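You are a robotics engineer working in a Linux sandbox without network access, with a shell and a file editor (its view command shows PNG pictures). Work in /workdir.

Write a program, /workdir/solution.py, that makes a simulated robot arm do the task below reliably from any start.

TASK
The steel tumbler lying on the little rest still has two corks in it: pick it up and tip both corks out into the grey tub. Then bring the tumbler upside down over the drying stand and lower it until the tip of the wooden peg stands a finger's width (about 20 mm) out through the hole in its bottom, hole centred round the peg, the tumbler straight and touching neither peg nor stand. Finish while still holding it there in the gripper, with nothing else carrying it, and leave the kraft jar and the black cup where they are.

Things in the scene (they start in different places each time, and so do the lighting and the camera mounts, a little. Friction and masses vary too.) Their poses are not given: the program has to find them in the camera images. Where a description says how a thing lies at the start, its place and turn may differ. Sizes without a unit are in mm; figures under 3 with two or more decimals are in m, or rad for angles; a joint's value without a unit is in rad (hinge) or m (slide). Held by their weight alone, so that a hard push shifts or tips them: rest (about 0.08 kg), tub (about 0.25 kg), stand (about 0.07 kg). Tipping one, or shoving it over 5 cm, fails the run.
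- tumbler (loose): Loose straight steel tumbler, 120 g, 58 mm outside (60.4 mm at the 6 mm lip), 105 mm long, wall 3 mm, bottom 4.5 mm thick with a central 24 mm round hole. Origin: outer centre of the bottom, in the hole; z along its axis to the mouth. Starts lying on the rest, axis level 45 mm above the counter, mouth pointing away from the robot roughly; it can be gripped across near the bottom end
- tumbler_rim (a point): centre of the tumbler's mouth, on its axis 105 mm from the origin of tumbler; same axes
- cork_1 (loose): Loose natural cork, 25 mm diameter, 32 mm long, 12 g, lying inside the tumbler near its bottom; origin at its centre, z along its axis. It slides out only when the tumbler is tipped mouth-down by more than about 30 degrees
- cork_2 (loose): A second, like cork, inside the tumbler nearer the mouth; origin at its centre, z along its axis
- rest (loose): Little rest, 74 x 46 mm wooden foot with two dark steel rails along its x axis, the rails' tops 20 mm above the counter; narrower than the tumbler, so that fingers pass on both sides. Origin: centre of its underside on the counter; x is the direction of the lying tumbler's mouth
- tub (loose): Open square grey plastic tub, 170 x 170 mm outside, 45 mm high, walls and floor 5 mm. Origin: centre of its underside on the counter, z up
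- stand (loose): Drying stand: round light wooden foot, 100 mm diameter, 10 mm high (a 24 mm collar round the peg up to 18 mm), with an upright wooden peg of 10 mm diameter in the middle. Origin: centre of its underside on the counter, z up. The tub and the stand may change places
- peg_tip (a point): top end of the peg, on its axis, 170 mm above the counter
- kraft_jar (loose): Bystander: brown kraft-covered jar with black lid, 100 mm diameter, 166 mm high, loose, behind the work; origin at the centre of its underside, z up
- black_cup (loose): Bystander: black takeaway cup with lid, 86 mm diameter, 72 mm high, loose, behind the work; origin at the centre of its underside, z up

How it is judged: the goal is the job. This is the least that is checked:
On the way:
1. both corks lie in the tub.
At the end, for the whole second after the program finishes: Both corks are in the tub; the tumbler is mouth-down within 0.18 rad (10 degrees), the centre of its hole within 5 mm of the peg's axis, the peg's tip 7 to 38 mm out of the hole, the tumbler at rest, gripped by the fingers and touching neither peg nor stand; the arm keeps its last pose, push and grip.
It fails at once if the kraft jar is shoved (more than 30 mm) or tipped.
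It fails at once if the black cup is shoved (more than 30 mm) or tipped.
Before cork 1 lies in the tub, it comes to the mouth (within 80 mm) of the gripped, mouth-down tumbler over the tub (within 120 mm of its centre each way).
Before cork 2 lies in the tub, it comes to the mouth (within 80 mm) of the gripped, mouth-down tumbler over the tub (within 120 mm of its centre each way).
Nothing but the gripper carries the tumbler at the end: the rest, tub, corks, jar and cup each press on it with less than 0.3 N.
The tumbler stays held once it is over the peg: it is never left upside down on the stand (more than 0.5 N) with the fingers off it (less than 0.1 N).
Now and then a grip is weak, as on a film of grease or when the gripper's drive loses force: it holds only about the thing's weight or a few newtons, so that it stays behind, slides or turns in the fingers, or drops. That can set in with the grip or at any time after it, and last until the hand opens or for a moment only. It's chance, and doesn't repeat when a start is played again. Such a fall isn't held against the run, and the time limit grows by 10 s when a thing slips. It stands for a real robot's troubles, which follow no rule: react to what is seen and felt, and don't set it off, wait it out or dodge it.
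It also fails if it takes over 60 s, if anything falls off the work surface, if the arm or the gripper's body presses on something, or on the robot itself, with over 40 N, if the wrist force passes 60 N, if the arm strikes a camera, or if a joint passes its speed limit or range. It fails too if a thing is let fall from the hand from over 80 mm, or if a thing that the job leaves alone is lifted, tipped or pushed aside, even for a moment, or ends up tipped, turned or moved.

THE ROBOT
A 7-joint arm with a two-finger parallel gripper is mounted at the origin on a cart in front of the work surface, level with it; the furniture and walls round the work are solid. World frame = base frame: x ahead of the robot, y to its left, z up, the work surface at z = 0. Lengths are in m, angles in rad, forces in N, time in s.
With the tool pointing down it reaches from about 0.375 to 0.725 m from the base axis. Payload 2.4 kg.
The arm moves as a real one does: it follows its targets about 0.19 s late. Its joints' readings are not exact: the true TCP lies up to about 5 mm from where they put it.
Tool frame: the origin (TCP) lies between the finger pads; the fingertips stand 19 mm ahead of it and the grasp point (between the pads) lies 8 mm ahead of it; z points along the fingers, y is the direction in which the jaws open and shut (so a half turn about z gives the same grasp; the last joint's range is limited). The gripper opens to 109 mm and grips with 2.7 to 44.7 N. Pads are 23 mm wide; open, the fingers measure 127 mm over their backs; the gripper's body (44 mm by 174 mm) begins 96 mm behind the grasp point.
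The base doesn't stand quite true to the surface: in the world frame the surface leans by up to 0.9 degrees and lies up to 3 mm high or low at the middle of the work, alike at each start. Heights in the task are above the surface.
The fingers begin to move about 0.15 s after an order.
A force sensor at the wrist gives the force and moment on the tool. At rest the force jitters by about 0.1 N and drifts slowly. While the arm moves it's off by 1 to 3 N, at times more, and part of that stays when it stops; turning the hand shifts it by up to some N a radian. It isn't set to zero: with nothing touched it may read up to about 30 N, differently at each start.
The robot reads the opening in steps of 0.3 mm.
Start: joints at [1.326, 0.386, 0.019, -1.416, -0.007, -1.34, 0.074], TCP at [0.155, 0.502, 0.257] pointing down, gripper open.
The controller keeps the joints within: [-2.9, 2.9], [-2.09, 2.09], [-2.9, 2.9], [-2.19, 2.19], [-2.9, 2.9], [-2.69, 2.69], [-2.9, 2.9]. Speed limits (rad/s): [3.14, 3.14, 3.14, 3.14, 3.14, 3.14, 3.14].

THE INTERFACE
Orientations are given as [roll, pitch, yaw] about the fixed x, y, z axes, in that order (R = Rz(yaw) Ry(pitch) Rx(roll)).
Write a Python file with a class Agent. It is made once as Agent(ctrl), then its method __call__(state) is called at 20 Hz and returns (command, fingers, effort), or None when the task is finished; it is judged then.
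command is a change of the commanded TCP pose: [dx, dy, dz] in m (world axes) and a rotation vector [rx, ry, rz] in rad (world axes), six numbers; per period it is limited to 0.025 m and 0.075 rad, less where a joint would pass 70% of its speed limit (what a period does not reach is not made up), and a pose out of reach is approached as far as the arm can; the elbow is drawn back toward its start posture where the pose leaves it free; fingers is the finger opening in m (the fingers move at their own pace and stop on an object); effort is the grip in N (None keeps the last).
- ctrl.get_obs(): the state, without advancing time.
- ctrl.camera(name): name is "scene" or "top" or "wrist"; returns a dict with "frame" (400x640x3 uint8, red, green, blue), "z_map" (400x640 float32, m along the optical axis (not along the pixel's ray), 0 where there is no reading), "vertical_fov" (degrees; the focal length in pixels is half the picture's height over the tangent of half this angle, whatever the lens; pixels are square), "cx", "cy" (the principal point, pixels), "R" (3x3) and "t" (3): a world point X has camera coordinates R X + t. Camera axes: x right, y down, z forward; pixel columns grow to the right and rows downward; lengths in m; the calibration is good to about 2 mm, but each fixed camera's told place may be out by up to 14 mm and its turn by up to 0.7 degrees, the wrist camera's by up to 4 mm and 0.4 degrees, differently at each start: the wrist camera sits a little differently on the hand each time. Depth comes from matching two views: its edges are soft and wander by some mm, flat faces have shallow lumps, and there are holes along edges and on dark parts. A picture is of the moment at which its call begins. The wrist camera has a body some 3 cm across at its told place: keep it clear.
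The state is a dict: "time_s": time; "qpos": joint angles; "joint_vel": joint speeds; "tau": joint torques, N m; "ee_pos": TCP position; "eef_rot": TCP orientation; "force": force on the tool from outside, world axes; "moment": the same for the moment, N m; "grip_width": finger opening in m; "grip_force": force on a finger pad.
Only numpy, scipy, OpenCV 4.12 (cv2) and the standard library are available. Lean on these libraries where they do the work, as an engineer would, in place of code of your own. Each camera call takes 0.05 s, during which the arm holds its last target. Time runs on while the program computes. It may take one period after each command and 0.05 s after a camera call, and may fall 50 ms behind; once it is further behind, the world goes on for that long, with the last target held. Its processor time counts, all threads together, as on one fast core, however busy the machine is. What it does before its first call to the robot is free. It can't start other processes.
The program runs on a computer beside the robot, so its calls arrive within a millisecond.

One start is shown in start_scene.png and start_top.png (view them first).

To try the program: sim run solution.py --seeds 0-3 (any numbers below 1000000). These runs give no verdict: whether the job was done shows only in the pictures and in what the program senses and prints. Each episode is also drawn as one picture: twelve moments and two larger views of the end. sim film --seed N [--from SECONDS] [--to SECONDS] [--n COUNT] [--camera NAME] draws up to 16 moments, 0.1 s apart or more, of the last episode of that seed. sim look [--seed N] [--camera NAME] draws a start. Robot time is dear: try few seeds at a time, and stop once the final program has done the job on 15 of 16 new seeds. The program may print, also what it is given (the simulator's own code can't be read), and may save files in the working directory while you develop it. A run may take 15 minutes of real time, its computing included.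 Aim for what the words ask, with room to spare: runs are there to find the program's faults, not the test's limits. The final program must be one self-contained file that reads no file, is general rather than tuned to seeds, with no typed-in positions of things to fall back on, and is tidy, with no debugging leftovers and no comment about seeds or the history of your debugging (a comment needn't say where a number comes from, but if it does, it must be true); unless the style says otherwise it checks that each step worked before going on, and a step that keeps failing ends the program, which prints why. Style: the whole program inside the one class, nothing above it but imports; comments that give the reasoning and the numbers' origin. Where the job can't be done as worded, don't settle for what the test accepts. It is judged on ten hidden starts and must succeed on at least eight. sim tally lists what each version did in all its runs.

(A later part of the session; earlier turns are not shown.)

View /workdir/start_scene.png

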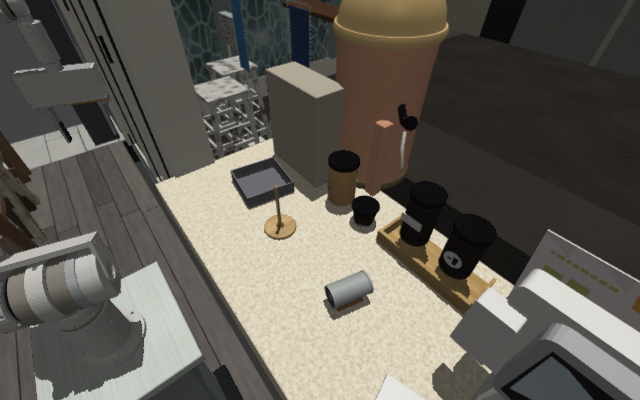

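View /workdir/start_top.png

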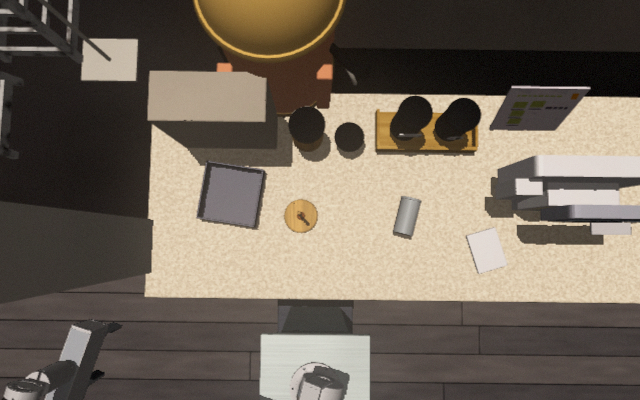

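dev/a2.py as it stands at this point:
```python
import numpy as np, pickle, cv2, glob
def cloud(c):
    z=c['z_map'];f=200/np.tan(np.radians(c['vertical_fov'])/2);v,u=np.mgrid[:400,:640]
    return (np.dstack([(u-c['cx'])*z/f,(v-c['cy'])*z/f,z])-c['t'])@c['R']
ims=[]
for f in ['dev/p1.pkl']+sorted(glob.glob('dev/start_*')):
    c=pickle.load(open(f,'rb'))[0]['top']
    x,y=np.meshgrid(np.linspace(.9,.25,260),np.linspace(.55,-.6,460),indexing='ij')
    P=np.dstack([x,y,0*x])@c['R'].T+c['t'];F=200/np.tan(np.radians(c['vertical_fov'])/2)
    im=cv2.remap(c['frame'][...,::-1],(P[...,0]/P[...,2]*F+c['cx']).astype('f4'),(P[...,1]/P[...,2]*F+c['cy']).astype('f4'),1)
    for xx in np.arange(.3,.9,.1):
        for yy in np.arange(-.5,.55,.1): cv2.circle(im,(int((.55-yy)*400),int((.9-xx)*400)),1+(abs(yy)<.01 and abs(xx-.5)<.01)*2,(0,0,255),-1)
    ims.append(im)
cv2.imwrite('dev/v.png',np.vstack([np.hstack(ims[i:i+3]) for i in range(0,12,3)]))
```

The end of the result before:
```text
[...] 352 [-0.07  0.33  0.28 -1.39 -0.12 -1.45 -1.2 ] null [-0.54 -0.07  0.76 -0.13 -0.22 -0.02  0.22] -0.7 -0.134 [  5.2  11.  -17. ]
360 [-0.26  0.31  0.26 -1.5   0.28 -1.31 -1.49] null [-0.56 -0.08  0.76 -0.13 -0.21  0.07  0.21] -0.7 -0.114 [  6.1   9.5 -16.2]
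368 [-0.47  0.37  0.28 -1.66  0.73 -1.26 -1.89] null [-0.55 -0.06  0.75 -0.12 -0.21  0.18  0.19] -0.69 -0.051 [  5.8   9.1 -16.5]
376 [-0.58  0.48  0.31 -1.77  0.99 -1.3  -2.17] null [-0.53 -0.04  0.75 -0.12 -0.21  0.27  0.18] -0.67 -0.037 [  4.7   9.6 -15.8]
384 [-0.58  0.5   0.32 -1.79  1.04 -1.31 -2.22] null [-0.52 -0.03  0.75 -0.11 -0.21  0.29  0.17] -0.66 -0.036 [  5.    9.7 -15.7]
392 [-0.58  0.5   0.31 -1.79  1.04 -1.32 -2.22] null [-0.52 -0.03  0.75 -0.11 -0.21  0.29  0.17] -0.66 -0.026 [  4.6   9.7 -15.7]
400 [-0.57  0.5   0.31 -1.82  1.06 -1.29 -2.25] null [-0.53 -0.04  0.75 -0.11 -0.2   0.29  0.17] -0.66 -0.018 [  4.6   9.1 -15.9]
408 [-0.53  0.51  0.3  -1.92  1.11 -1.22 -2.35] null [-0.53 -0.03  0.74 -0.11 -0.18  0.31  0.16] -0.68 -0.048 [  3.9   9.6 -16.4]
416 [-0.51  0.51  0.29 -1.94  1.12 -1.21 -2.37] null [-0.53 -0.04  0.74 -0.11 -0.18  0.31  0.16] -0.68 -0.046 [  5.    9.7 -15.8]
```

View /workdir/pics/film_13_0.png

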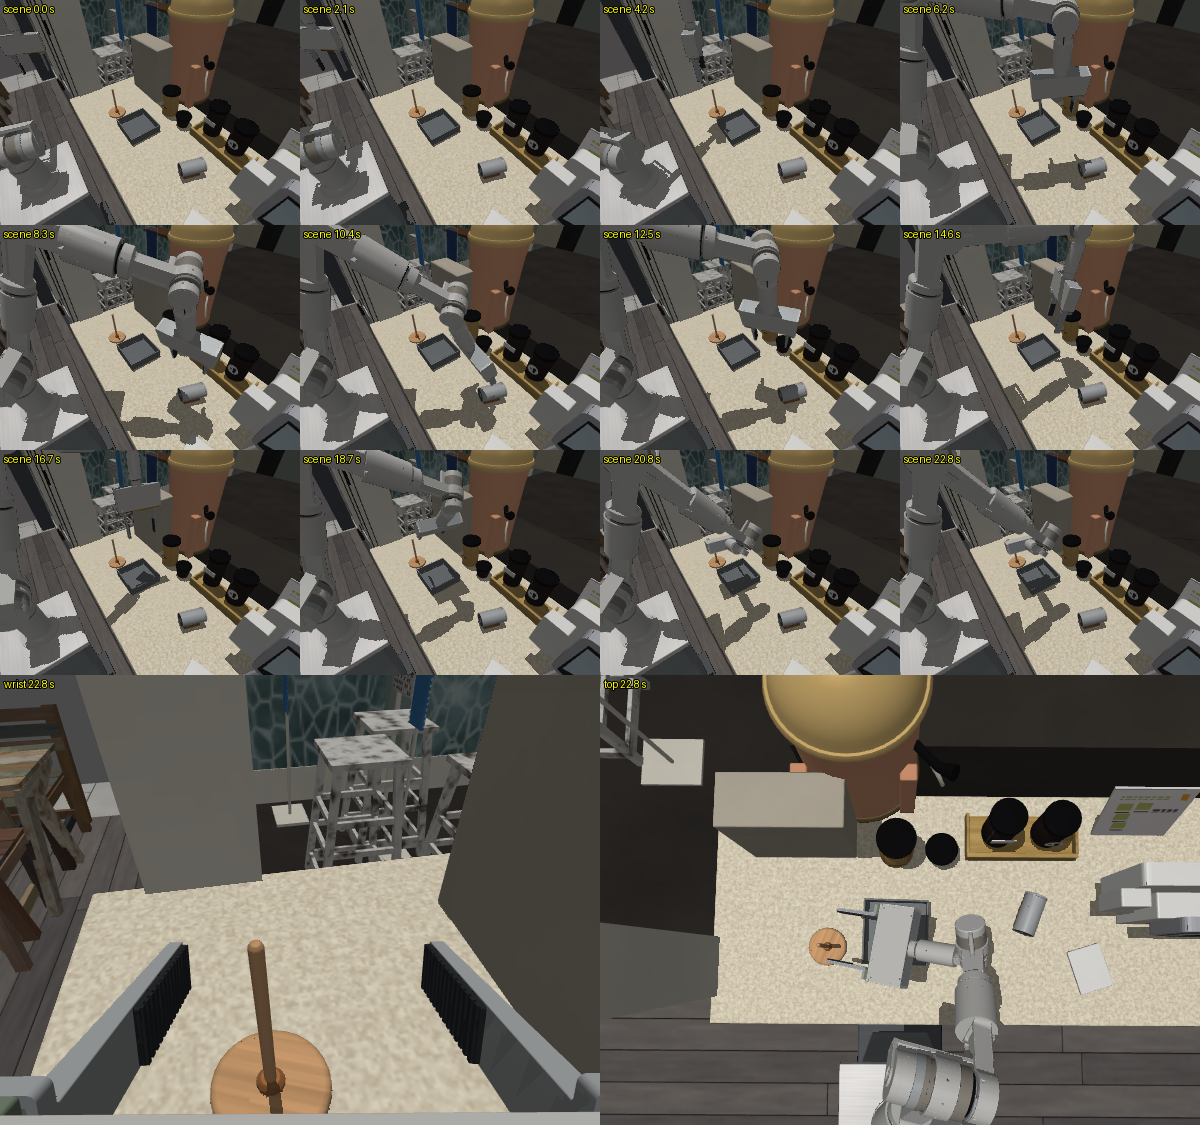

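```bash
cd /workdir && cat > dev/a4.py <<'E'
import numpy as np, pickle, cv2
from scipy.spatial.transform import Rotation as Ro
np.set_printoptions(precision=4,suppress=True,linewidth=150)
log,pics=pickle.load(open('dev/p3.pkl','rb'))
def cloud(c):
    z=c['z_map'];f=200/np.tan(np.radians(c['vertical_fov'])/2);v,u=np.mgrid[:400,:640]
    return (np.dstack([(u-c['cx'])*z/f,(v-c['cy'])*z/f,z])-c['t'])@c['R']
ims=[]
for i in (2,3,7):
    c,st=pics[i];X=cloud(c);ok=c['z_map']>0
    im=cv2.applyColorMap(np.clip((X[...,2]+.01)/(.09 if i<5 else .22)*255,0,255).astype('u1'),cv2.COLORMAP_TURBO);im[~ok]=0
    ims.append(np.hstack([c['frame'][...,::-1],im]))
cv2.imwrite('dev/v.png',np.vstack(ims))
for c,st in pics:
    R=Ro.from_euler('xyz',st['eef_rot']).as_matrix();print(R.T@(-c['R'].T@c['t']-st['ee_pos']),Ro.from_matrix(R.T@c['R'].T).as_rotvec())
T=(X-st['ee_pos'])@R
for p in [(200,250),(212,245),(178,300),(180,340),(100,340),(120,320),(30,370),(320,395),(445,250),(465,300)]: print(p,T[p[1],p[0]])
for v in range(235,380,8):
    u=np.where((X[v,:,2]>.02)&(abs(np.arange(640)-283)<30)&ok[v])[0]
    if len(u): print(v,u[0],u[-1],np.median(X[v,u],0),(c['z_map'][v,u[::2]]*1000).round())
E
python3 dev/a4.py
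```

View /workdir/dev/v.png

```text
[ 0.0761 -0.0011 -0.1581] [-0.2035 -0.2035  1.5605]
[ 0.0761 -0.0011 -0.1581] [-0.2035 -0.2035  1.5606]
[ 0.0761 -0.0011 -0.1581] [-0.2034 -0.2035  1.5606]
[ 0.0761 -0.0011 -0.1581] [-0.2035 -0.2035  1.5605]
[ 0.0761 -0.0011 -0.1581] [-0.2035 -0.2034  1.5606]
[ 0.0761 -0.0011 -0.1581] [-0.2035 -0.2034  1.5605]
[ 0.0761 -0.0011 -0.1582] [-0.2035 -0.2034  1.5606]
[ 0.0761 -0.0011 -0.1581] [-0.2034 -0.2035  1.5606]
(200, 250) [ 0.0099 -0.0586 -0.0009]
(212, 245) [ 0.0092 -0.0554  0.0069]
(178, 300) [ 0.0079 -0.0532 -0.0418]
(180, 340) [-0.0085 -0.054  -0.0419]
(100, 340) [-0.1516 -0.2229  0.1547]
(120, 320) [-0.1424 -0.2127  0.1749]
(30, 370) [ 0.0168 -0.0684 -0.0876]
(320, 395) [ 0.0205 -0.0018 -0.0989]
(445, 250) [ 0.0761 -0.0011 -0.1581]
(465, 300) [-0.0021  0.0568 -0.0246]
235 280 280 [0.4513 0.3409 0.0327] [430.]
243 279 291 [0.4534 0.1907 0.1714] [239. 228. 228. 227. 228. 228. 234.]
251 279 292 [0.4532 0.1892 0.1657] [277. 232. 230. 230. 230. 230. 233.]
259 278 294 [0.4533 0.1899 0.1576] [414. 238. 236. 235. 236. 235. 236. 238.]
267 282 293 [0.4535 0.1889 0.1509] [244. 240. 239. 239. 239. 242.]
275 283 296 [0.4543 0.1896 0.1414] [257. 246. 244. 244. 247. 247. 270.]
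283 282 295 [0.4531 0.1896 0.1328] [368. 258. 250. 251. 250. 251. 252.]
291 283 295 [0.4529 0.1893 0.124 ] [357. 263. 258. 256. 255. 257. 262.]
299 286 298 [0.4545 0.1894 0.1144] [271. 262. 262. 261. 263. 275. 367.]
307 287 298 [0.4544 0.189  0.1059] [271. 267. 267. 267. 268. 271.]
315 286 299 [0.4538 0.1899 0.0943] [337. 277. 275. 275. 275. 276. 277.]
323 286 302 [0.4548 0.1895 0.0837] [348. 281. 281. 280. 282. 283. 288. 328.]
331 289 301 [0.4546 0.1899 0.0719] [303. 288. 289. 290. 289. 298. 340.]
339 289 300 [0.4536 0.1895 0.0606] [325. 300. 296. 297. 296. 299.]
347 290 302 [0.4543 0.1906 0.0465] [333. 308. 305. 304. 304. 308. 323.]
355 289 307 [0.4553 0.1915 0.0303] [328. 326. 318. 313. 312. 312. 314. 319. 327. 328.]
363 288 308 [0.4547 0.1887 0.0219] [323. 322. 322. 322. 320. 320. 321. 320. 321. 323.]
```

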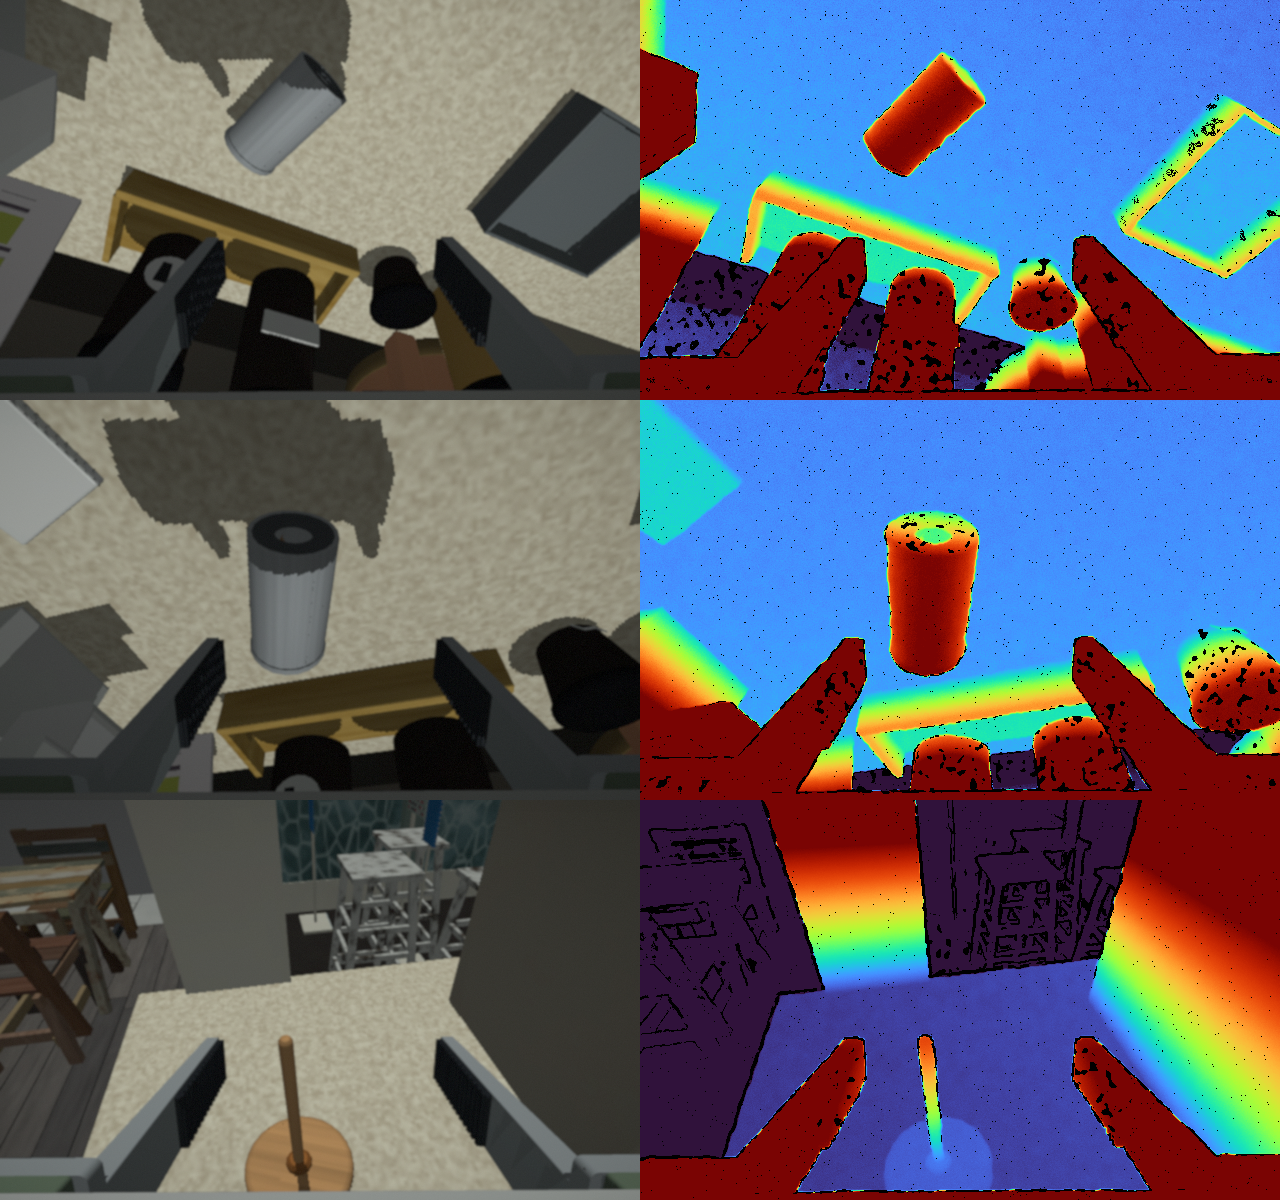

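```bash
cd /workdir && cat > solution.py <<'E'
import cv2
import numpy as np
from scipy import ndimage, optimize
from scipy.spatial.transform import Rotation


class Agent:
    """Empties the tumbler into the tub and holds it upside down round the peg.

    The tumbler is gripped across its balance point with the wrist camera on the side of its
    bottom, so the camera always sees how it sits in the fingers and, at the end, sees the hole
    and the peg in one picture. The stand tips under about 0.2 N at the peg's tip, less than the
    wrist can feel, so the peg is threaded by sight alone.

    A pose is [x, y, z, heading, roll, pitch]. At roll = pitch = 0 the tool points down, with
    the camera on the side of the heading; pitch swings the fingers toward the heading. The
    heading is never wrapped, because it stands for the last joint's limited turn.
    A tumbler is (centre of its bottom, unit axis toward its mouth).
    """

    class Failed(Exception):
        """A step that cannot be done, or that keeps failing."""

    class Slipped(Exception):
        """The tumbler has moved in the fingers or has left them."""

    # Sizes from the task sheet.
    RADIUS, LENGTH = 0.029, 0.105
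    PEG_RADIUS, PEG_HEIGHT, PEG_OUT = 0.005, 0.170, 0.020
    TUB_HALF, TUB_HEIGHT = 0.085, 0.045
    LIMITS = np.array([2.9, 2.09, 2.9, 2.19, 2.9, 2.69, 2.9])
    PERIOD = 0.05

    # The arm, fitted to logged joint and TCP readings: the axes are z, y, z, ... with these
    # senses, and each joint is followed by this (y, z) offset.
    SENSES = (1, 1, 1, -1, 1, -1, 1)
    LINKS = ((0.06368, 0.22571), (0, 0.46765), (-0.06323, 0), (0, 0.356), (-0.03606, 0),
             (0, 0.31952), (0, 0))
    ELBOW_PULL = 0.035  # per period, on joint 3; fitted to the same log

    BALANCE = 0.046  # centre of mass from the bottom: gripped there, the weight does not turn it
    DEPTH = 0.002  # tumbler's axis ahead of the TCP: 17 mm of finger reach past it
    LEANS = (0.2, 0.35, 0.5)  # tool's lean toward the bottom end; it lifts the wrist at the peg
    OPENING = 0.084  # 13 mm to spare on each side
    EFFORT = 40.0

    # Map of the counter in front of the robot.
    CELL = 0.004
    CORNER = np.array([0.27, -0.66])
    SHAPE = (170, 330)
    VOXEL = 0.01
    VOXEL_CORNER = np.array([0.05, -0.66, 0.0])

    UP = np.array([0.0, 0.0, 1.0])

    def __init__(self, ctrl):
        cv2.setNumThreads(1)
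        self.ctrl = ctrl
        self.state = None
        self.pose = None  # commanded pose
        self.fingers = self.OPENING
        self.held = None  # the tumbler in the tool frame while it is gripped
        self.sight = None  # its depth image then, to notice slips by
        self.sight_time = 0.0
        self.camera_fix = np.zeros(3)  # wrist camera's error of place, tool frame
        self.shift = np.zeros(3)  # from the top camera's map to the arm's own frame
        self.program = self.run()

    def __call__(self, state):
        self.state = state
        try:
            return next(self.program, None)
        except self.Failed as why:
            self.say(f"giving up: {why}")
            return None

    def say(self, text):
        print(f"[{self.state['time_s']:5.1f} s] {text}")

    # ------------------------------------------------------------------ the job

    def run(self):
        tool = Rotation.from_euler("xyz", self.state["eef_rot"]).as_matrix()
        self.pose = self.as_pose(self.state["ee_pos"], tool)
        self.start_joints = self.state["qpos"].copy()
        self.centre_camera()
        tumbler = self.survey()
        self.choose_attitude(tumbler)
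        yield from self.measure_peg()
        tumbler = (tumbler[0] + self.shift, tumbler[1])
        self.emptied = False
        for _ in range(5):
            try:
                yield from self.pick(tumbler)
                if not self.emptied:
                    yield from self.empty()
                yield from self.thread()
                return
            except self.Slipped as why:
                self.say(f"slip: {why}")
                tumbler = yield from self.recover()
        raise self.Failed("the tumbler keeps slipping")

    def survey(self):
        """Finds the things in the top view and maps all that the arm must keep clear of."""
        picture = self.look("top")
        points, heights = self.above_counter(picture)
        relief = self.rasterise(points, heights)
        self.tub, self.tub_turn = self.find_tub(relief)
        self.stand = self.find_stand(picture, points, heights)
        tumbler = self.find_tumbler(points, heights, expected_axis=np.array([1.0, 0.0, 0.0]))
        if tumbler is None:
            raise self.Failed("no tumbler in the top view")
        others = self.tumbler_distance(np.c_[points[:, :2], heights], tumbler) > 0.016
        self.map_obstacles(points[others], heights[others])
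        self.tip = np.r_[self.stand, self.PEG_HEIGHT]
        self.say(f"tumbler {tumbler[0].round(3)}, tub {self.tub.round(3)}, "
                 f"stand {self.stand.round(3)}")
        return tumbler

    def choose_attitude(self, tumbler):
        """Picks the grip's lean and the heading at the peg together: the one fixes the other's
        pitch, and both the pick and the last pose must be clear and within reach."""
        options = []
        for lean in self.LEANS:
            picks = self.grasps(tumbler, lean)
            pick_cost = self.rehearse([self.route(p, 0.27) for p in picks]).min()
            headings = np.arange(-2.4, 2.41, 0.2)
            ends = [[self.peg_view(h, lean), self.over_peg(self.ideal_hold(lean), h, 0.13),
                     self.over_peg(self.ideal_hold(lean), h, -self.PEG_OUT)] for h in headings]
            costs = self.rehearse([self.route(e, 0.27) for e in ends])
            # More lean gives the camera a squarer view of the hole.
            options.append((pick_cost + costs.min() - 2 * lean, lean, headings[costs.argmin()]))
        _, self.lean, self.peg_heading = min(options)

    def measure_peg(self):
        """Looks at the peg with the empty hand, turned as it will be at the end: the errors of
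        the joints and of the camera's mount are then the same both times, and cancel."""
        for back in (0.07, 0.10):
            yield from self.travel([[self.peg_view(self.peg_heading, self.lean, back)]], "peg")
            picture = self.look("wrist")
            points = picture["points"][picture["solid"]]
            offset = points - self.tip
            near = (np.hypot(*offset[:, :2].T) < 0.04) & (np.abs(offset[:, 2]) < 0.06)
            near &= self.to_tool(points, picture)[:, 2] > 0.025  # beyond the fingertips
            tip = self.fit_peg(points[near], picture["eye"])
            if tip is not None:
                self.tip = tip
                self.shift = tip - np.r_[self.stand, self.PEG_HEIGHT]
                self.say(f"peg tip at {tip.round(4)}")
                return
        raise self.Failed("the wrist camera does not find the peg")

    def pick(self, tumbler):
        """Looks at the tumbler from 10 cm off, grips it and lifts it clear."""
        for _ in range(4):
            options = self.grasps(tumbler, self.lean)
            yield from self.travel(options, "tumbler", legs=1)
            picture = self.look("wrist")
            seen = self.refine_tumbler(picture, tumbler)
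            if seen is None:
                tumbler = yield from self.search(tumbler)
                continue
            moved = np.linalg.norm(self.middle(seen) - self.middle(tumbler))
            settled = moved < 0.03 and seen[1] @ tumbler[1] > 0.95
            tumbler = seen
            if settled:
                break
        else:
            raise self.Failed("no steady sight of the tumbler")
        self.last_seen = tumbler
        yield from self.travel(self.grasps(tumbler, self.lean, back=0.06), "grip",
                               cruises=(0.0,), speed=0.15, guard=12.0)
        self.fingers = 0.0
        for _ in range(40):
            before = self.state["grip_width"]
            yield from self.wait(self.PERIOD)
            if self.state["grip_force"] > 0.8 * self.EFFORT:
                break
            if before < 0.066 and abs(before - self.state["grip_width"]) < 1e-4:
                break
        yield from self.wait(0.15)
        self.held = self.ideal_hold(self.lean)
        self.measure_hold(strict=False)
        yield from self.follow(self.timed([self.pose + [0, 0, 0.04, 0, 0, 0]], 0.12))
        self.measure_hold()
        self.say("tumbler lifted")

    def empty(self):
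        """Tips the tumbler about its lower lip, just above the tub, and counts the corks."""
        for attempt in range(3):
            # Corks slide at about 30 degrees: 0.15 rad is safe to arrive with.
            tips = np.linspace(0.15, 1.3 + 0.1 * attempt, 5)
            headings = np.arange(-2.6, 2.61, 0.26)
            pours = [[self.pour_pose(h, tip) for tip in tips] for h in headings]
            turn_left = np.abs(headings - self.peg_heading)
            pour = yield from self.travel(pours, "tub", legs=1, extra=0.8 * turn_left)
            self.measure_hold()
            heading = pour[0][3]
            yield from self.follow(self.timed([self.pour_pose(heading, t) for t in tips], 0.2, 0.9))
            yield from self.wait(0.3)
            views = [[self.tub_view(heading + turn, pitch)]
                     for turn in (-0.5, 0.0, 0.5) for pitch in (0.15, 0.4, 0.65)]
            yield from self.travel(views, "view of the tub")
            corks = self.count_corks()
            self.say(f"{corks} corks in the tub")
            if corks >= 2:
                self.emptied = True
                return
        raise self.Failed("both corks are not to be seen in the tub")

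    def thread(self):
        """Lowers the tumbler over the peg in stages, measuring again before each tighter one."""
        def at(height):
            return self.over_peg(self.held, self.peg_heading, height)

        # The mouth passes 25 mm above the tip, and has 21 mm of play round the peg.
        yield from self.travel([[at(self.LENGTH + 0.025)]], "peg")
        self.measure_hold()
        # The hole has only 7 mm of play: stop 10 mm short of the bottom's inner face.
        yield from self.follow(self.timed([at(self.LENGTH + 0.02), at(0.015)], 0.12))
        self.measure_hold()
        yield from self.follow(self.timed([at(0.015), at(-0.012)], 0.06))
        for _ in range(5):
            picture = self.measure_hold()
            hole, axis = self.to_world(self.held, picture)
            points = picture["points"][picture["solid"]]
            along = (points - hole) @ -axis
            aside = np.linalg.norm(np.cross(points - hole, axis), axis=1)
            tip = self.fit_peg(points[(along > 0.003) & (along < 0.05) & (aside < 0.018)],
                               picture["eye"])
            if tip is not None:
                self.tip = tip
                off, out = np.linalg.norm((tip - hole)[:2]), (tip - hole)[2]
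                tilt = np.arccos(min(1.0, -axis[2]))
                self.say(f"peg {out * 1e3:.1f} mm out, {off * 1e3:.1f} mm off centre, "
                         f"tumbler {np.degrees(tilt):.1f} degrees off upright")
                if off < 0.0015 and abs(out - self.PEG_OUT) < 0.003 and tilt < 0.04:
                    self.say("done")
                    return
            yield from self.follow(self.timed([at(-self.PEG_OUT)], 0.06))
        raise self.Failed("the peg is not seen centred in the hole")

    def recover(self):
        self.held = self.sight = None
        self.fingers = self.OPENING
        yield from self.wait(0.6)
        return (yield from self.search(self.last_seen))

    def search(self, last):
        """Rises above where the tumbler was last seen and looks for it with every camera."""
        spot = self.middle(last)[:2]
        for aside in (0.0, -0.25 * np.sign(spot[1]), 0.15 * np.sign(spot[1])):
            heading = self.pose[3]
            views = []
            for h in (heading, 0.8 * heading, 0.5 * heading):
                for pull in (1.0, 0.85):
                    xy = pull * spot + [0, aside] - 0.05 * np.array([np.cos(h), np.sin(h)])
                    views.append([np.r_[xy, 0.27, h, 0, 0]])
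            yield from self.travel(views, "search")
            for camera in ("wrist", "top", "scene"):
                points, heights = self.above_counter(self.look(camera))
                if camera == "top":
                    points = points + self.shift
                new = self.clearance(np.c_[points[:, :2], heights + self.shift[2]]) > 0.008
                found = self.find_tumbler(points[new], heights[new], last[1])
                if found is not None:
                    return found[0] + self.UP * self.shift[2], found[1]
        raise self.Failed("the tumbler is nowhere to be seen")

    # ------------------------------------------------------------------ poses

    @staticmethod
    def turn(pose):
        """The tool's rotation for one pose or many."""
        angles = np.asarray(pose)[..., 3:] * [1, 1, -1]
        return Rotation.from_euler("ZXY", angles) * Rotation.from_rotvec([np.pi, 0, 0])

    @staticmethod
    def as_pose(position, tool):
        angles = Rotation.from_matrix(tool * [1, -1, -1]).as_euler("ZXY")
        return np.r_[position, angles * [1, 1, -1]]

    def placing(self, point, target, angles):
        """The pose with these angles that puts a point of the tool frame on a target."""
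        pose = np.r_[0.0, 0.0, 0.0, angles]
        pose[:3] = target - self.turn(pose).apply(point)
        return pose

    def middle(self, tumbler):
        return tumbler[0] + tumbler[1] * self.LENGTH / 2

    def ideal_hold(self, lean):
        axis = np.array([-np.cos(lean), 0.0, np.sin(lean)])
        return self.UP * self.DEPTH - self.BALANCE * axis, axis

    def grasps(self, tumbler, lean, back=0.10):
        """[approach, grip] pairs all round the tumbler's axis. Rolling round it is what keeps
        the last joint off its stop when the tumbler points straight away from the base."""
        bottom, axis = tumbler
        side = np.cross(axis, self.UP if abs(axis[2]) < 0.9 else [1.0, 0.0, 0.0])
        side /= np.linalg.norm(side)
        options = []
        for angle in np.radians(np.arange(0, 360, 10)):
            inward = np.cos(angle) * np.cross(axis, side) + np.sin(angle) * side
            z = np.sin(lean) * axis + np.cos(lean) * inward
            x = np.sin(lean) * inward - np.cos(lean) * axis
            y = np.cross(z, x)
            if z[2] > -0.1 or abs(y[2]) > 0.36:  # from above, with the jaws nearly level
                continue
            grip = self.as_pose(bottom + self.BALANCE * axis - self.DEPTH * z, np.c_[x, y, z])
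            for heading in grip[3] + 2 * np.pi * np.array([-1, 0, 1]):
                if abs(heading - np.arctan2(grip[1], grip[0])) < 3.7:
                    pose = np.r_[grip[:3], heading, grip[4:]]
                    options.append([pose - np.r_[back * z, 0, 0, 0], pose])
        if not options:
            raise self.Failed("the tumbler stands so that it cannot be gripped")
        return options

    def pour_pose(self, heading, tip):
        """The mouth `tip` rad below level, its lower lip 10 mm above the tub's rim height and
        25 mm short of the tub's centre, since the corks fly on a little."""
        bottom, axis = self.held
        lip = bottom + self.LENGTH * axis + self.RADIUS * np.array([axis[2], 0.0, -axis[0]])
        target = np.r_[self.tub + 0.025 * np.array([np.cos(heading), np.sin(heading)]),
                       self.TUB_HEIGHT + 0.010] + self.shift
        return self.placing(lip, target, [heading, 0.0, tip - np.arctan2(axis[2], -axis[0])])

    def tub_view(self, heading, pitch):
        """Puts the tub 0.44 m from the camera in the strip of picture that the tumbler leaves
        free, which is some 20 degrees high and so takes in the whole floor."""
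        point = self.camera_place + [0.025, 0.0, 0.44]
        return self.placing(point, np.r_[self.tub, 0.02] + self.shift, [heading, 0.0, pitch])

    def peg_view(self, heading, lean, back=0.07):
        """Short of the peg by more than the fingers' 19 mm plus the top camera's 30 mm error."""
        return self.placing([0.0, 0.0, back], self.tip, [heading, 0.0, np.pi / 2 - lean])

    def over_peg(self, held, heading, height):
        """The tumbler upright, mouth down, its hole `height` above the peg's tip."""
        bottom, axis = held
        angles = [heading, -np.arcsin(axis[1]), np.arctan2(-axis[0], axis[2])]
        return self.placing(bottom, self.tip + height * self.UP, angles)

    # ------------------------------------------------------------------ planning

    def timed(self, poses, speed=0.3, turn_rate=1.3):
        """One pose per period from the present pose through these, averaged over 0.35 s so that
        the accelerations stay near 1 m/s^2, a tenth of the weight."""
        poses = np.array([self.pose, *poses])
        legs = np.diff(poses, axis=0)
        times = np.maximum(np.linalg.norm(legs[:, :3], axis=1) / speed,
                           np.linalg.norm(legs[:, 3:], axis=1) / turn_rate)
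        times = np.r_[0.0, np.cumsum(times + 1e-6)]
        ticks = np.arange(-3, np.ceil(times[-1] / self.PERIOD) + 4) * self.PERIOD
        path = np.column_stack([np.interp(ticks, times, column) for column in poses.T])
        return ndimage.uniform_filter1d(path, 7, axis=0, mode="nearest")[1:]

    def route(self, poses, cruise, speed=0.3):
        """Up to the cruising height, across while turning, and down into `poses`."""
        rise, fall = self.pose.copy(), poses[0].copy()
        rise[2], fall[2] = max(rise[2], cruise), max(fall[2], cruise)
        return self.timed([rise, fall, *poses], speed)

    def arm(self, joints):
        """Joint origins and axes, TCP and tool rotation for many joint vectors at once."""
        x, y, z = (np.tile(unit, (len(joints), 1)) for unit in np.eye(3))
        point, origins, axes = np.zeros((len(joints), 3)), [], []
        for i, (sense, (aside, ahead)) in enumerate(zip(self.SENSES, self.LINKS)):
            c, s = np.cos(joints[:, i, None]), np.sin(sense * joints[:, i, None])
            origins.append(point)
            axes.append(sense * (y if i % 2 else z))
            if i % 2:
                z, x = c * z + s * x, c * x - s * z
            else:
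                x, y = c * x + s * y, c * y - s * x
            point = point + aside * y + ahead * z
        return np.stack(origins, 1), np.stack(axes, 1), point, np.stack([-x, -y, z], 2)

    def hand_spheres(self):
        """Rows of (x, y, z, radius) in the tool frame that cover the hand and its load."""
        jaw = (self.OPENING / 2 if self.held is None else self.RADIUS) + 0.004
        spheres = [(0, s * jaw, z, 0.011) for s in (-1, 1) for z in (0.008, -0.02, -0.05)]
        spheres += [(0, y, z, 0.032) for y in (-0.066, -0.022, 0.022, 0.066)
                    for z in (-0.108, -0.145)]
        spheres += [(0, 0, -0.19, 0.04), (0, 0, -0.245, 0.04), (*self.camera_place, 0.028)]
        if self.held is not None:
            spheres += [(*(self.held[0] + s * self.held[1]), 0.033) for s in (0.016, 0.052, 0.089)]
        return np.array(spheres)

    def rehearse(self, paths, samples=32):
        """Plays the controller along each path and returns its cost: its seconds, plus
        penalties for nearing obstacles or joint limits. 1000 and over means it can't be run."""
        seconds = np.array([len(path) for path in paths]) * self.PERIOD
        poses = np.stack([path[np.linspace(0, len(path) - 1, samples + 1)[1:].astype(int)]
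                          for path in paths], 1)
        turns = self.turn(poses.reshape(-1, 6)).as_matrix().reshape(samples, -1, 3, 3)
        pull = np.minimum(self.ELBOW_PULL * seconds / self.PERIOD / samples, 1.0)
        joints = np.tile(self.state["qpos"], (len(paths), 1))
        hand = self.hand_spheres()
        radii = np.r_[hand[:, 3], 0.05, 0.05, 0.055, 0.06, 0.065, 0.08]
        centres, history, missed = [], [joints], np.zeros(len(paths))
        for pose, turn in zip(poses, turns):
            for step in range(3):
                origins, axes, tcp, tool = self.arm(joints)
                twist = 0.5 * np.cross(tool, turn, axis=1).sum(2)
                error = np.c_[pose[:, :3] - tcp, twist]
                columns = np.concatenate([np.cross(axes, tcp[:, None] - origins), axes], 2)
                drift = np.zeros_like(joints)
                if step == 0:
                    drift[:, 2] = pull * (self.start_joints[2] - joints[:, 2])
                left = error - np.einsum("nji,nj->ni", columns, drift)
                gram = columns.transpose(0, 2, 1) @ columns + 1e-4 * np.eye(6)
                change = (columns @ np.linalg.solve(gram, left[..., None]))[..., 0] + drift
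                joints = joints + np.clip(change, -0.5, 0.5)
            missed = np.maximum(missed, np.linalg.norm(error, axis=1))
            history.append(joints)
            wrist, hub, elbow = origins[:, 5], axes[:, 5], origins[:, 4]
            links = [origins[:, 6] - 0.3195 * tool[:, :, 2] + 0.04 * hub, wrist]
            links += [wrist + share * (elbow - wrist) for share in (0.2, 0.45, 0.7, 1.0)]
            centres.append(np.concatenate(
                [tcp[:, None] + hand[:, :3] @ tool.transpose(0, 2, 1), np.stack(links, 1)], 1))
        centres, history = np.array(centres), np.array(history)
        gaps = np.minimum(self.clearance(centres), centres[..., 2] - self.shift[2] + 0.02) - radii
        gaps = np.minimum(gaps, np.linalg.norm(centres - self.scene_eye, axis=-1) - radii - 0.06)
        # A part that starts near something may leave it; it only must come no nearer.
        allowed = np.minimum(gaps[0] - 0.004, 0.0)
        blocked = (gaps.min(0) < allowed - 0.004).any(1)
        crowding = (np.clip(1 - gaps.min(0) / 0.04, 0, None) ** 2).sum(1)
        room = (self.LIMITS - np.abs(history[1:])).min(axis=(0, 2))
        fastest = np.abs(np.diff(history, axis=0)).max(axis=(0, 2)) * samples / seconds
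        cost = seconds + 6 * crowding + 10 * np.clip(1 - room / 0.2, 0, None) ** 2
        cost += 10 * np.clip(fastest - 1.9, 0, None) + 5 * np.abs(poses[-1, :, 4])
        return cost + 1000.0 * (blocked | (room < 0.02) | (missed > 0.02))

    def travel(self, options, goal, legs=None, extra=0.0, speed=0.3, guard=25.0,
               cruises=(0.0, 0.13, 0.18, 0.24, 0.30)):
        """Rehearses every option (a list of poses) at every cruising height, and runs the first
        `legs` poses of the best one. Returns that option."""
        self.state = self.ctrl.get_obs()
        paths = [self.route(option, cruise, speed) for cruise in cruises for option in options]
        costs = self.rehearse(paths).reshape(len(cruises), -1) + extra
        level, best = np.unravel_index(costs.argmin(), costs.shape)
        if costs.min() >= 1000:
            raise self.Failed(f"no clear way to the {goal}")
        yield from self.follow(self.route(options[best][:legs], cruises[level], speed), guard)
        return options[best]

    # ------------------------------------------------------------------ moving

    def send(self, change):
        yield change, self.fingers, self.EFFORT
        if self.sight is not None:
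            self.watch_hold()

    def wait(self, seconds):
        for _ in range(round(seconds / self.PERIOD)):
            yield from self.send(np.zeros(6))

    def follow(self, path, guard=25.0):
        """Runs a path, waits for the arm to catch up, and makes up what it fell short by."""
        force = self.state["force"].copy()
        for pose in path:
            twist = (self.turn(pose) * self.turn(self.pose).inv()).as_rotvec()
            change, self.pose = np.r_[pose[:3] - self.pose[:3], twist], pose
            yield from self.send(change)
            if np.linalg.norm(self.state["force"] - force) > guard:
                raise self.Failed("the hand has run into something")
        for _ in range(6):
            yield from self.wait(0.25)
            for _ in range(10):
                if np.abs(self.state["joint_vel"]).max() < 0.015:
                    break
                yield from self.wait(self.PERIOD)
            actual = Rotation.from_euler("xyz", self.state["eef_rot"])
            short = np.r_[self.pose[:3] - self.state["ee_pos"],
                          (self.turn(self.pose) * actual.inv()).as_rotvec()]
            excess = max(np.linalg.norm(short[:3]) / 0.001, np.linalg.norm(short[3:]) / 0.005)
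            if excess < 1:
                return
            yield from self.send(short / max(1.0, excess / 12))
        raise self.Failed("the arm does not reach its pose")

    # ------------------------------------------------------------------ the hold

    def watch_hold(self):
        """Feels for the tumbler every period, and compares its depth image twice a second."""
        if self.state["grip_width"] < 2 * self.RADIUS - 0.005:
            raise self.Slipped("the fingers have closed in")
        if self.state["time_s"] - self.sight_time > 0.5:
            self.sight_time = self.state["time_s"]
            mask, before = self.sight
            now = self.ctrl.camera("wrist")["z_map"][mask]
            if np.mean(np.abs(now - before)[now > 0] > 0.004) > 0.2:
                self.measure_hold()

    def measure_hold(self, strict=True):
        """Measures how the tumbler sits between the fingers; returns the picture."""
        picture = self.look("wrist")
        local = self.to_tool(picture["points"], picture)
        between = picture["solid"] & (np.abs(local[..., 1]) < 0.024)
        between &= (local[..., 2] > -0.08) & (self.tumbler_distance(local, self.held) < 0.02)
        held, share = self.fit_tumbler(local[between], self.held)
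        if share < 0.6:
            raise self.Slipped("the tumbler is not where it was in the fingers")
        ideal = self.ideal_hold(self.lean)
        self.held, self.sight_time = held, self.state["time_s"]
        self.last_seen = self.to_world(held, picture)
        mask = between & (np.abs(self.tumbler_distance(local, held)) < 0.002)
        self.sight = mask, picture["z_map"][mask]
        if np.linalg.norm(self.middle(held) - self.middle(ideal)) > 0.015 or held[1] @ ideal[1] < 0.97:
            raise self.Slipped("the tumbler sits badly in the fingers")
        return picture

    # ------------------------------------------------------------------ seeing

    def look(self, name):
        """A picture with a world point for each pixel; "solid" leaves out the soft edges."""
        state = self.ctrl.get_obs()
        picture = dict(self.ctrl.camera(name))
        picture["tcp"] = state["ee_pos"]
        picture["tool"] = Rotation.from_euler("xyz", state["eef_rot"]).as_matrix()
        picture["eye"] = -picture["R"].T @ picture["t"]
        if name == "wrist":
            picture["eye"] = picture["eye"] + picture["tool"] @ self.camera_fix
        depth = picture["z_map"]
        focal = picture["focal"] = len(depth) / 2 / np.tan(np.radians(picture["vertical_fov"]) / 2)
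        rows, columns = np.indices(depth.shape, dtype=np.float32)
        rays = np.dstack([(columns - picture["cx"]) / focal, (rows - picture["cy"]) / focal,
                          np.ones_like(depth)])
        picture["points"] = (rays * depth[..., None]) @ picture["R"] + picture["eye"]
        # A step of 7 pixel widths across a 3 x 3 patch is a slope of over 70 degrees: an edge.
        step = cv2.morphologyEx(depth, cv2.MORPH_GRADIENT, np.ones((3, 3), np.uint8))
        picture["solid"] = (depth > 0) & (step < 7 * depth / focal)
        return picture

    @staticmethod
    def to_tool(points, picture):
        return (points - picture["tcp"]) @ picture["tool"]

    @staticmethod
    def to_world(tumbler, picture):
        return picture["tcp"] + picture["tool"] @ tumbler[0], picture["tool"] @ tumbler[1]

    def centre_camera(self):
        """The open fingers stand evenly about the TCP, so where they appear gives the wrist
        camera's sideways error, the one that would make one finger touch first."""
        picture = self.look("wrist")
        local = self.to_tool(picture["points"][picture["solid"]], picture)
        pads = local[(np.abs(local[:, 0]) < 0.008) & (np.abs(local[:, 2] + 0.02) < 0.025)
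                     & (np.abs(local[:, 1]) < 0.07), 1]
        if min((pads > 0).sum(), (pads < 0).sum()) > 50:
            self.camera_fix[1] = -(np.median(pads[pads > 0]) + np.median(pads[pads < 0])) / 2
        self.camera_place = self.to_tool(picture["eye"], picture) + self.camera_fix
        self.scene_eye = self.look("scene")["eye"]

    def cells(self, points):
        return np.floor((points[..., :2] - self.CORNER) / self.CELL).astype(int)

    def place_of(self, cell):
        return self.CORNER + (np.asarray(cell) + 0.5) * self.CELL

    def above_counter(self, picture):
        """The points on the map, and their heights over the counter's plane as this camera sees
        it, which takes out the camera's error of height and tilt."""
        cells = self.cells(picture["points"])
        keep = (picture["z_map"] > 0) & ((cells >= 0) & (cells < self.SHAPE)).all(-1)
        keep &= picture["points"][..., 2] > -0.05
        picture["colours"] = picture["frame"][keep].astype(np.float32)
        points = picture["points"][keep]
        low = points[(points[:, 2] < 0.04) & (points[:, 0] < 0.72)][::23]
        plane = np.array([0.0, 0.0, np.median(low[:, 2])])
        design = np.c_[low[:, :2], np.ones(len(low))]
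        for band in (0.015, 0.008, 0.004, 0.004):
            flat = np.abs(design @ plane - low[:, 2]) < band
            plane = np.linalg.lstsq(design[flat], low[flat, 2], rcond=None)[0]
        return points, points[:, 2] - points[:, :2] @ plane[:2] - plane[2]

    def rasterise(self, points, values):
        """The greatest value in each cell of the map, with pinholes closed."""
        grid = np.zeros(self.SHAPE, np.float32)
        cells = np.clip(self.cells(points), 0, np.array(self.SHAPE) - 1)
        np.maximum.at(grid, tuple(cells.T), values.astype(np.float32))
        return cv2.morphologyEx(grid, cv2.MORPH_CLOSE, np.ones((3, 3), np.uint8))

    @staticmethod
    def mean_over(grid, mask):
        kernel = mask.astype(np.float32) / mask.sum()
        return cv2.filter2D(grid, -1, kernel, borderType=cv2.BORDER_CONSTANT)

    def find_tub(self, relief):
        """The square of thin walls with low ground inside and outside; its centre and turn."""
        relief = np.minimum(relief, 0.035)
        x, y = np.mgrid[-36:37, -36:37] * self.CELL
        best = (-np.inf,)
        for turn in np.radians(np.arange(-45, 45, 5)):
            c, s = np.cos(turn), np.sin(turn)
            inset = self.TUB_HALF - np.maximum(np.abs(c * x + s * y), np.abs(c * y - s * x))
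            wall = (inset > -0.001) & (inset < 0.006)
            ground = ((inset > 0.013) & (inset < 0.03)) | ((inset > -0.016) & (inset < -0.009))
            kernel = (wall / wall.sum() - ground / ground.sum()).astype(np.float32)
            score = cv2.filter2D(relief, -1, kernel, borderType=cv2.BORDER_CONSTANT)
            best = max(best, (score.max(), turn, np.unravel_index(score.argmax(), self.SHAPE)))
        if best[0] < 0.010:
            raise self.Failed("no tub in the top view")
        return self.place_of(best[2]), best[1]

    @staticmethod
    def warmth(colours):
        """High for wood and cork, near zero for grey and black, in light and in shadow."""
        return (colours[..., 0] - colours[..., 2]) / (colours[..., 0] + colours[..., 2] + 20)

    def find_stand(self, picture, points, heights):
        """The low 100 mm disc that is more wood-coloured than the ring of counter round it."""
        low = heights < 0.022
        wood = self.rasterise(points[low], self.warmth(picture["colours"][low]))
        relief = self.rasterise(points[low], heights[low])
        radius = np.hypot(*np.mgrid[-17:18, -17:18]) * self.CELL
        disc, ring = (radius > 0.02) & (radius < 0.05), (radius > 0.05) & (radius < 0.064)
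        contrast = self.mean_over(wood, disc) - self.mean_over(wood, ring)
        raised = self.mean_over(relief, disc) - self.mean_over(relief, ring)
        score = np.where(raised > 0.003, contrast, 0)
        if score.max() < 0.06:
            raise self.Failed("no stand in the top view")
        return self.place_of(np.unravel_index(score.argmax(), self.SHAPE))

    def map_obstacles(self, points, heights):
        """Distance to the nearest thing, each taken as solid from its top down. The tub and the
        peg are too thin for the top camera's depth, so they are drawn from their sizes."""
        c, s = np.cos(self.tub_turn), np.sin(self.tub_turn)
        x, y = ((points[:, :2] - self.tub) @ [[c, -s], [s, c]]).T
        inset = self.TUB_HALF - np.maximum(np.abs(x), np.abs(y))
        heights = np.where((inset > 0) & (inset < 0.005), self.TUB_HEIGHT, heights)
        keep = np.linalg.norm(points[:, :2] - self.stand, axis=1) > 0.055
        keep &= (heights > 0.03) & ~((inset > -0.01) & (inset < 0)) & (inset < 0.005)
        tops = np.vstack([np.c_[points[keep, :2], heights[keep]], [*self.stand, self.PEG_HEIGHT]])
        columns = np.full((92, 134), -1.0)
        cells = np.rint((tops - self.VOXEL_CORNER)[:, :2] / self.VOXEL).astype(int)
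        np.maximum.at(columns, tuple(cells.T), tops[:, 2])
        free = np.arange(76) * self.VOXEL > columns[..., None]
        self.distances = ndimage.distance_transform_edt(free, sampling=self.VOXEL)

    def clearance(self, points):
        index = (points - self.shift - self.VOXEL_CORNER) / self.VOXEL
        return ndimage.map_coordinates(self.distances, np.moveaxis(index, -1, 0), order=1,
                                       mode="nearest")

    def tumbler_distance(self, points, tumbler):
        """Signed distance to the tumbler, taken as a solid cylinder."""
        offset = points - self.middle(tumbler)
        along = offset @ tumbler[1]
        side = np.sqrt(np.maximum((offset ** 2).sum(-1) - along ** 2, 0)) - self.RADIUS
        end = np.abs(along) - self.LENGTH / 2
        return np.where((side > 0) & (end > 0), np.hypot(side, end), np.maximum(side, end))

    def fit_tumbler(self, points, guess, noise=0.0012):
        """The cylinder through the points, and the share of them that lie on it."""
        if len(points) < 100:
            return guess, 0.0
        points = points[::len(points) // 600 + 1]
        across = np.linalg.svd(guess[1][None])[2][1:]

        def model(p):
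            axis = guess[1] + p[3:] @ across / 0.05  # all five parameters in metres
            axis /= np.linalg.norm(axis)
            return self.middle(guess) + p[:3] - axis * self.LENGTH / 2, axis

        p = np.zeros(5)
        for scale in (3 * noise, noise):
            p = optimize.least_squares(lambda p: self.tumbler_distance(points, model(p)) / scale,
                                       p, loss="cauchy", x_scale=0.005, ftol=1e-4, max_nfev=25).x
        return model(p), np.mean(np.abs(self.tumbler_distance(points, model(p))) < 2 * noise)

    def find_tumbler(self, points, heights, expected_axis):
        """Tries the cylinder on every broad, low blob; z is counted from the counter."""
        band = (heights > 0.035) & (heights < 0.125)
        cloud = np.c_[points[band, :2], heights[band]]
        blobs = (self.rasterise(cloud, cloud[:, 2]) > 0).astype(np.uint8)
        labels, count = ndimage.label(cv2.morphologyEx(blobs, cv2.MORPH_OPEN, np.ones((6, 6))))
        owner = labels[tuple(np.clip(self.cells(cloud), 0, np.array(self.SHAPE) - 1).T)]
        best, best_share = None, 0.7
        for label in range(1, count + 1):
            blob = cloud[owner == label]
            if not 0.0015 < (labels == label).sum() * self.CELL ** 2 < 0.009:
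                continue
            centre, top = blob.mean(0), np.percentile(blob[:, 2], 95)
            length = np.r_[np.linalg.eigh(np.cov(blob[:, :2].T))[1][:, 1], 0.0]
            guesses = [(np.r_[centre[:2], top - self.RADIUS] - length * self.LENGTH / 2, length)]
            if top > 0.09:
                guesses.append((np.r_[centre[:2], top], -self.UP))
            for guess in guesses:
                found, share = self.fit_tumbler(blob, guess, noise=0.002)
                ends = np.percentile((blob - found[0]) @ found[1], [1, 99])
                if found[1][2] > -0.8 and ends[1] - ends[0] < 0.8 * self.LENGTH:
                    continue
                if share > best_share:
                    best, best_share = found, share
        if best is not None and abs(best[1][2]) < 0.8 and best[1] @ expected_axis < 0:
            best = best[0] + self.LENGTH * best[1], -best[1]
        return best

    def refine_tumbler(self, picture, guess):
        """The tumbler in a close wrist picture, turned round if the near end is the open one."""
        points = picture["points"][picture["solid"]][::3]
        points = points[(points[:, 2] > self.shift[2] + 0.025)
                        & (self.to_tool(points, picture)[:, 2] > 0.025)]
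        for reach in (0.025, 0.008):
            guess, share = self.fit_tumbler(points[self.tumbler_distance(points, guess) < reach],
                                            guess)
        if share < 0.6:
            return None
        bottom, axis = guess
        if (picture["eye"] - bottom) @ axis > -0.03:
            return guess
        # Half way between the hole and the wall, the bottom is steel and the mouth is air.
        angles = np.linspace(0, 2 * np.pi, 60)
        across = np.linalg.svd(axis[None])[2][1:]
        ring = bottom + 0.019 * np.c_[np.cos(angles), np.sin(angles)] @ across
        x, y, z = ((ring - picture["eye"]) @ picture["R"].T).T
        pixels = picture["focal"] * np.array([y, x]) / z + [[picture["cy"]], [picture["cx"]]]
        depth = ndimage.map_coordinates(picture["z_map"], pixels, order=0)
        if np.sum(depth > z + 0.008) > 0.5 * np.sum(depth > 0):
            return bottom + self.LENGTH * axis, -axis
        return guess

    def fit_peg(self, points, eye):
        """The tip of the upright, round-ended rod through the points, or None."""
        if len(points) < 60:
            return None
        points = points[::len(points) // 500 + 1]
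        front = np.median(points[:, :2], axis=0)
        away = (front - eye[:2]) / np.linalg.norm(front - eye[:2])
        guess = np.r_[front + 0.8 * self.PEG_RADIUS * away, np.percentile(points[:, 2], 99)]

        def distance(tip):
            offset = points - tip + self.PEG_RADIUS * self.UP
            offset[:, 2] = np.maximum(offset[:, 2], 0)
            return (np.linalg.norm(offset, axis=1) - self.PEG_RADIUS) / 0.001

        fit = optimize.least_squares(distance, guess, loss="cauchy", x_scale=0.002, max_nfev=25)
        if np.mean(np.abs(fit.fun) < 2) < 0.6:
            return None
        return np.r_[fit.x[:2], guess[2]]

    def count_corks(self):
        """Corks on the tub's floor, by whichever camera has the clearer view."""
        most = 0
        for camera in ("wrist", "top"):
            picture = self.look(camera)
            points, heights = self.above_counter(picture)
            centre = self.tub + (self.shift[:2] if camera == "wrist" else 0)
            c, s = np.cos(self.tub_turn), np.sin(self.tub_turn)
            spread = np.abs((points[:, :2] - centre) @ [[c, -s], [s, c]]).max(1)
            warmth = self.warmth(picture["colours"])
            floor = (spread < 0.06) & (heights < 0.012)
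            if floor.sum() < 100:
                continue
            cork = (spread < self.TUB_HALF - 0.003) & (heights > 0.016) & (heights < 0.06)
            cork &= warmth > np.median(warmth[floor]) + 0.15
            labels, count = ndimage.label(self.rasterise(points[cork], heights[cork]) > 0)
            seen = 0
            for label in range(1, count + 1):
                cells = np.argwhere(labels == label).astype(np.float32)
                width = 2 * cv2.minEnclosingCircle(cells)[1] * self.CELL
                # One cork spans 41 mm at most; two side by side span 50 mm or more.
                if len(cells) * self.CELL ** 2 > 0.0002:
                    seen += 1 if width < 0.046 else 2
            most = max(most, seen)
        return most
E
cat > dev/off.py <<'E'
import sys,glob,pickle,time;sys.path.insert(0,'.')
import numpy as np
from solution import Agent
np.set_printoptions(precision=3,suppress=True,linewidth=150)
class C:
    def __init__(s,c,st): s.c=c;s.st=st
    def camera(s,n): return s.c[n]
    def get_obs(s): return s.st
for f in ['dev/p1.pkl']+sorted(glob.glob('dev/start_*')):
    c,st=pickle.load(open(f,'rb'))
    if isinstance(st,list): st=st[0]
    a=Agent(C(c,st));t=time.process_time();r=a(st)
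    print('   ',round(time.process_time()-t,2),getattr(a,'lean',0),getattr(a,'peg_heading',0),a.camera_fix*1e3,a.camera_place)
E
OMP_NUM_THREADS=1 OPENBLAS_NUM_THREADS=1 python3 dev/off.py
```

```text
[  0.0 s] tumbler [ 0.495 -0.313  0.044], tub [0.5   0.014], stand [0.464 0.198]
    0.92 0.5 -0.7999999999999985 [ 0.    -2.348  0.   ] [ 0.076 -0.003 -0.158]
[  0.0 s] tumbler [ 0.463 -0.209  0.047], tub [0.496 0.33 ], stand [0.496 0.098]
    0.82 0.5 -0.9999999999999987 [0.    1.867 0.   ] [ 0.076  0.001 -0.158]
[  0.0 s] tumbler [ 0.479 -0.391  0.045], tub [0.5   0.082], stand [0.528 0.298]
    0.75 0.5 1.6000000000000036 [ 0.    -0.678  0.   ] [ 0.076 -0.002 -0.158]
[  0.0 s] tumbler [ 0.454 -0.267  0.041], tub [0.52  0.342], stand [0.56  0.042]
    0.85 0.5 -0.9999999999999987 [ 0.    -1.245  0.   ] [ 0.076 -0.002 -0.158]
[  0.0 s] tumbler [ 0.505 -0.22   0.045], tub [0.472 0.37 ], stand [0.464 0.17 ]
    0.76 0.5 -0.7999999999999985 [ 0.    -0.503  0.   ] [ 0.076 -0.002 -0.158]
[  0.0 s] tumbler [ 0.478 -0.228  0.043], tub [0.528 0.022], stand [0.548 0.23 ]
    0.78 0.5 1.6000000000000036 [ 0.    -1.478  0.   ] [ 0.076 -0.003 -0.158]
[  0.0 s] tumbler [ 0.545 -0.185  0.047], tub [ 0.48  -0.018], stand [0.488 0.282]
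    0.77 0.5 1.8000000000000038 [ 0.    -1.825  0.   ] [ 0.076 -0.003 -0.158]
[  0.0 s] tumbler [ 0.388 -0.275  0.045], tub [ 0.652 -0.062], stand [0.516 0.314]
    0.76 0.5 1.2000000000000033 [0.    0.169 0.   ] [ 0.076 -0.001 -0.158]
[  0.0 s] tumbler [ 0.482 -0.134  0.045], tub [0.576 0.338], stand [0.444 0.118]
    0.68 0.5 -0.9999999999999987 [0.    0.718 0.   ] [ 0.076 -0.    -0.158]
[  0.0 s] tumbler [ 0.531 -0.215  0.043], tub [ 0.464 -0.042], stand [0.496 0.286]
    0.76 0.5 -0.39999999999999813 [0.    1.699 0.   ] [ 0.076  0.001 -0.158]
[  0.0 s] tumbler [ 0.417 -0.252  0.045], tub [0.54  0.022], stand [0.572 0.226]
    0.85 0.5 1.2000000000000033 [ 0.    -1.643  0.   ] [ 0.076 -0.003 -0.158]
[  0.0 s] tumbler [ 0.416 -0.35   0.048], tub [0.564 0.33 ], stand [0.46  0.066]
    0.89 0.5 2.000000000000004 [ 0.    -2.141  0.   ] [ 0.076 -0.003 -0.158]
```

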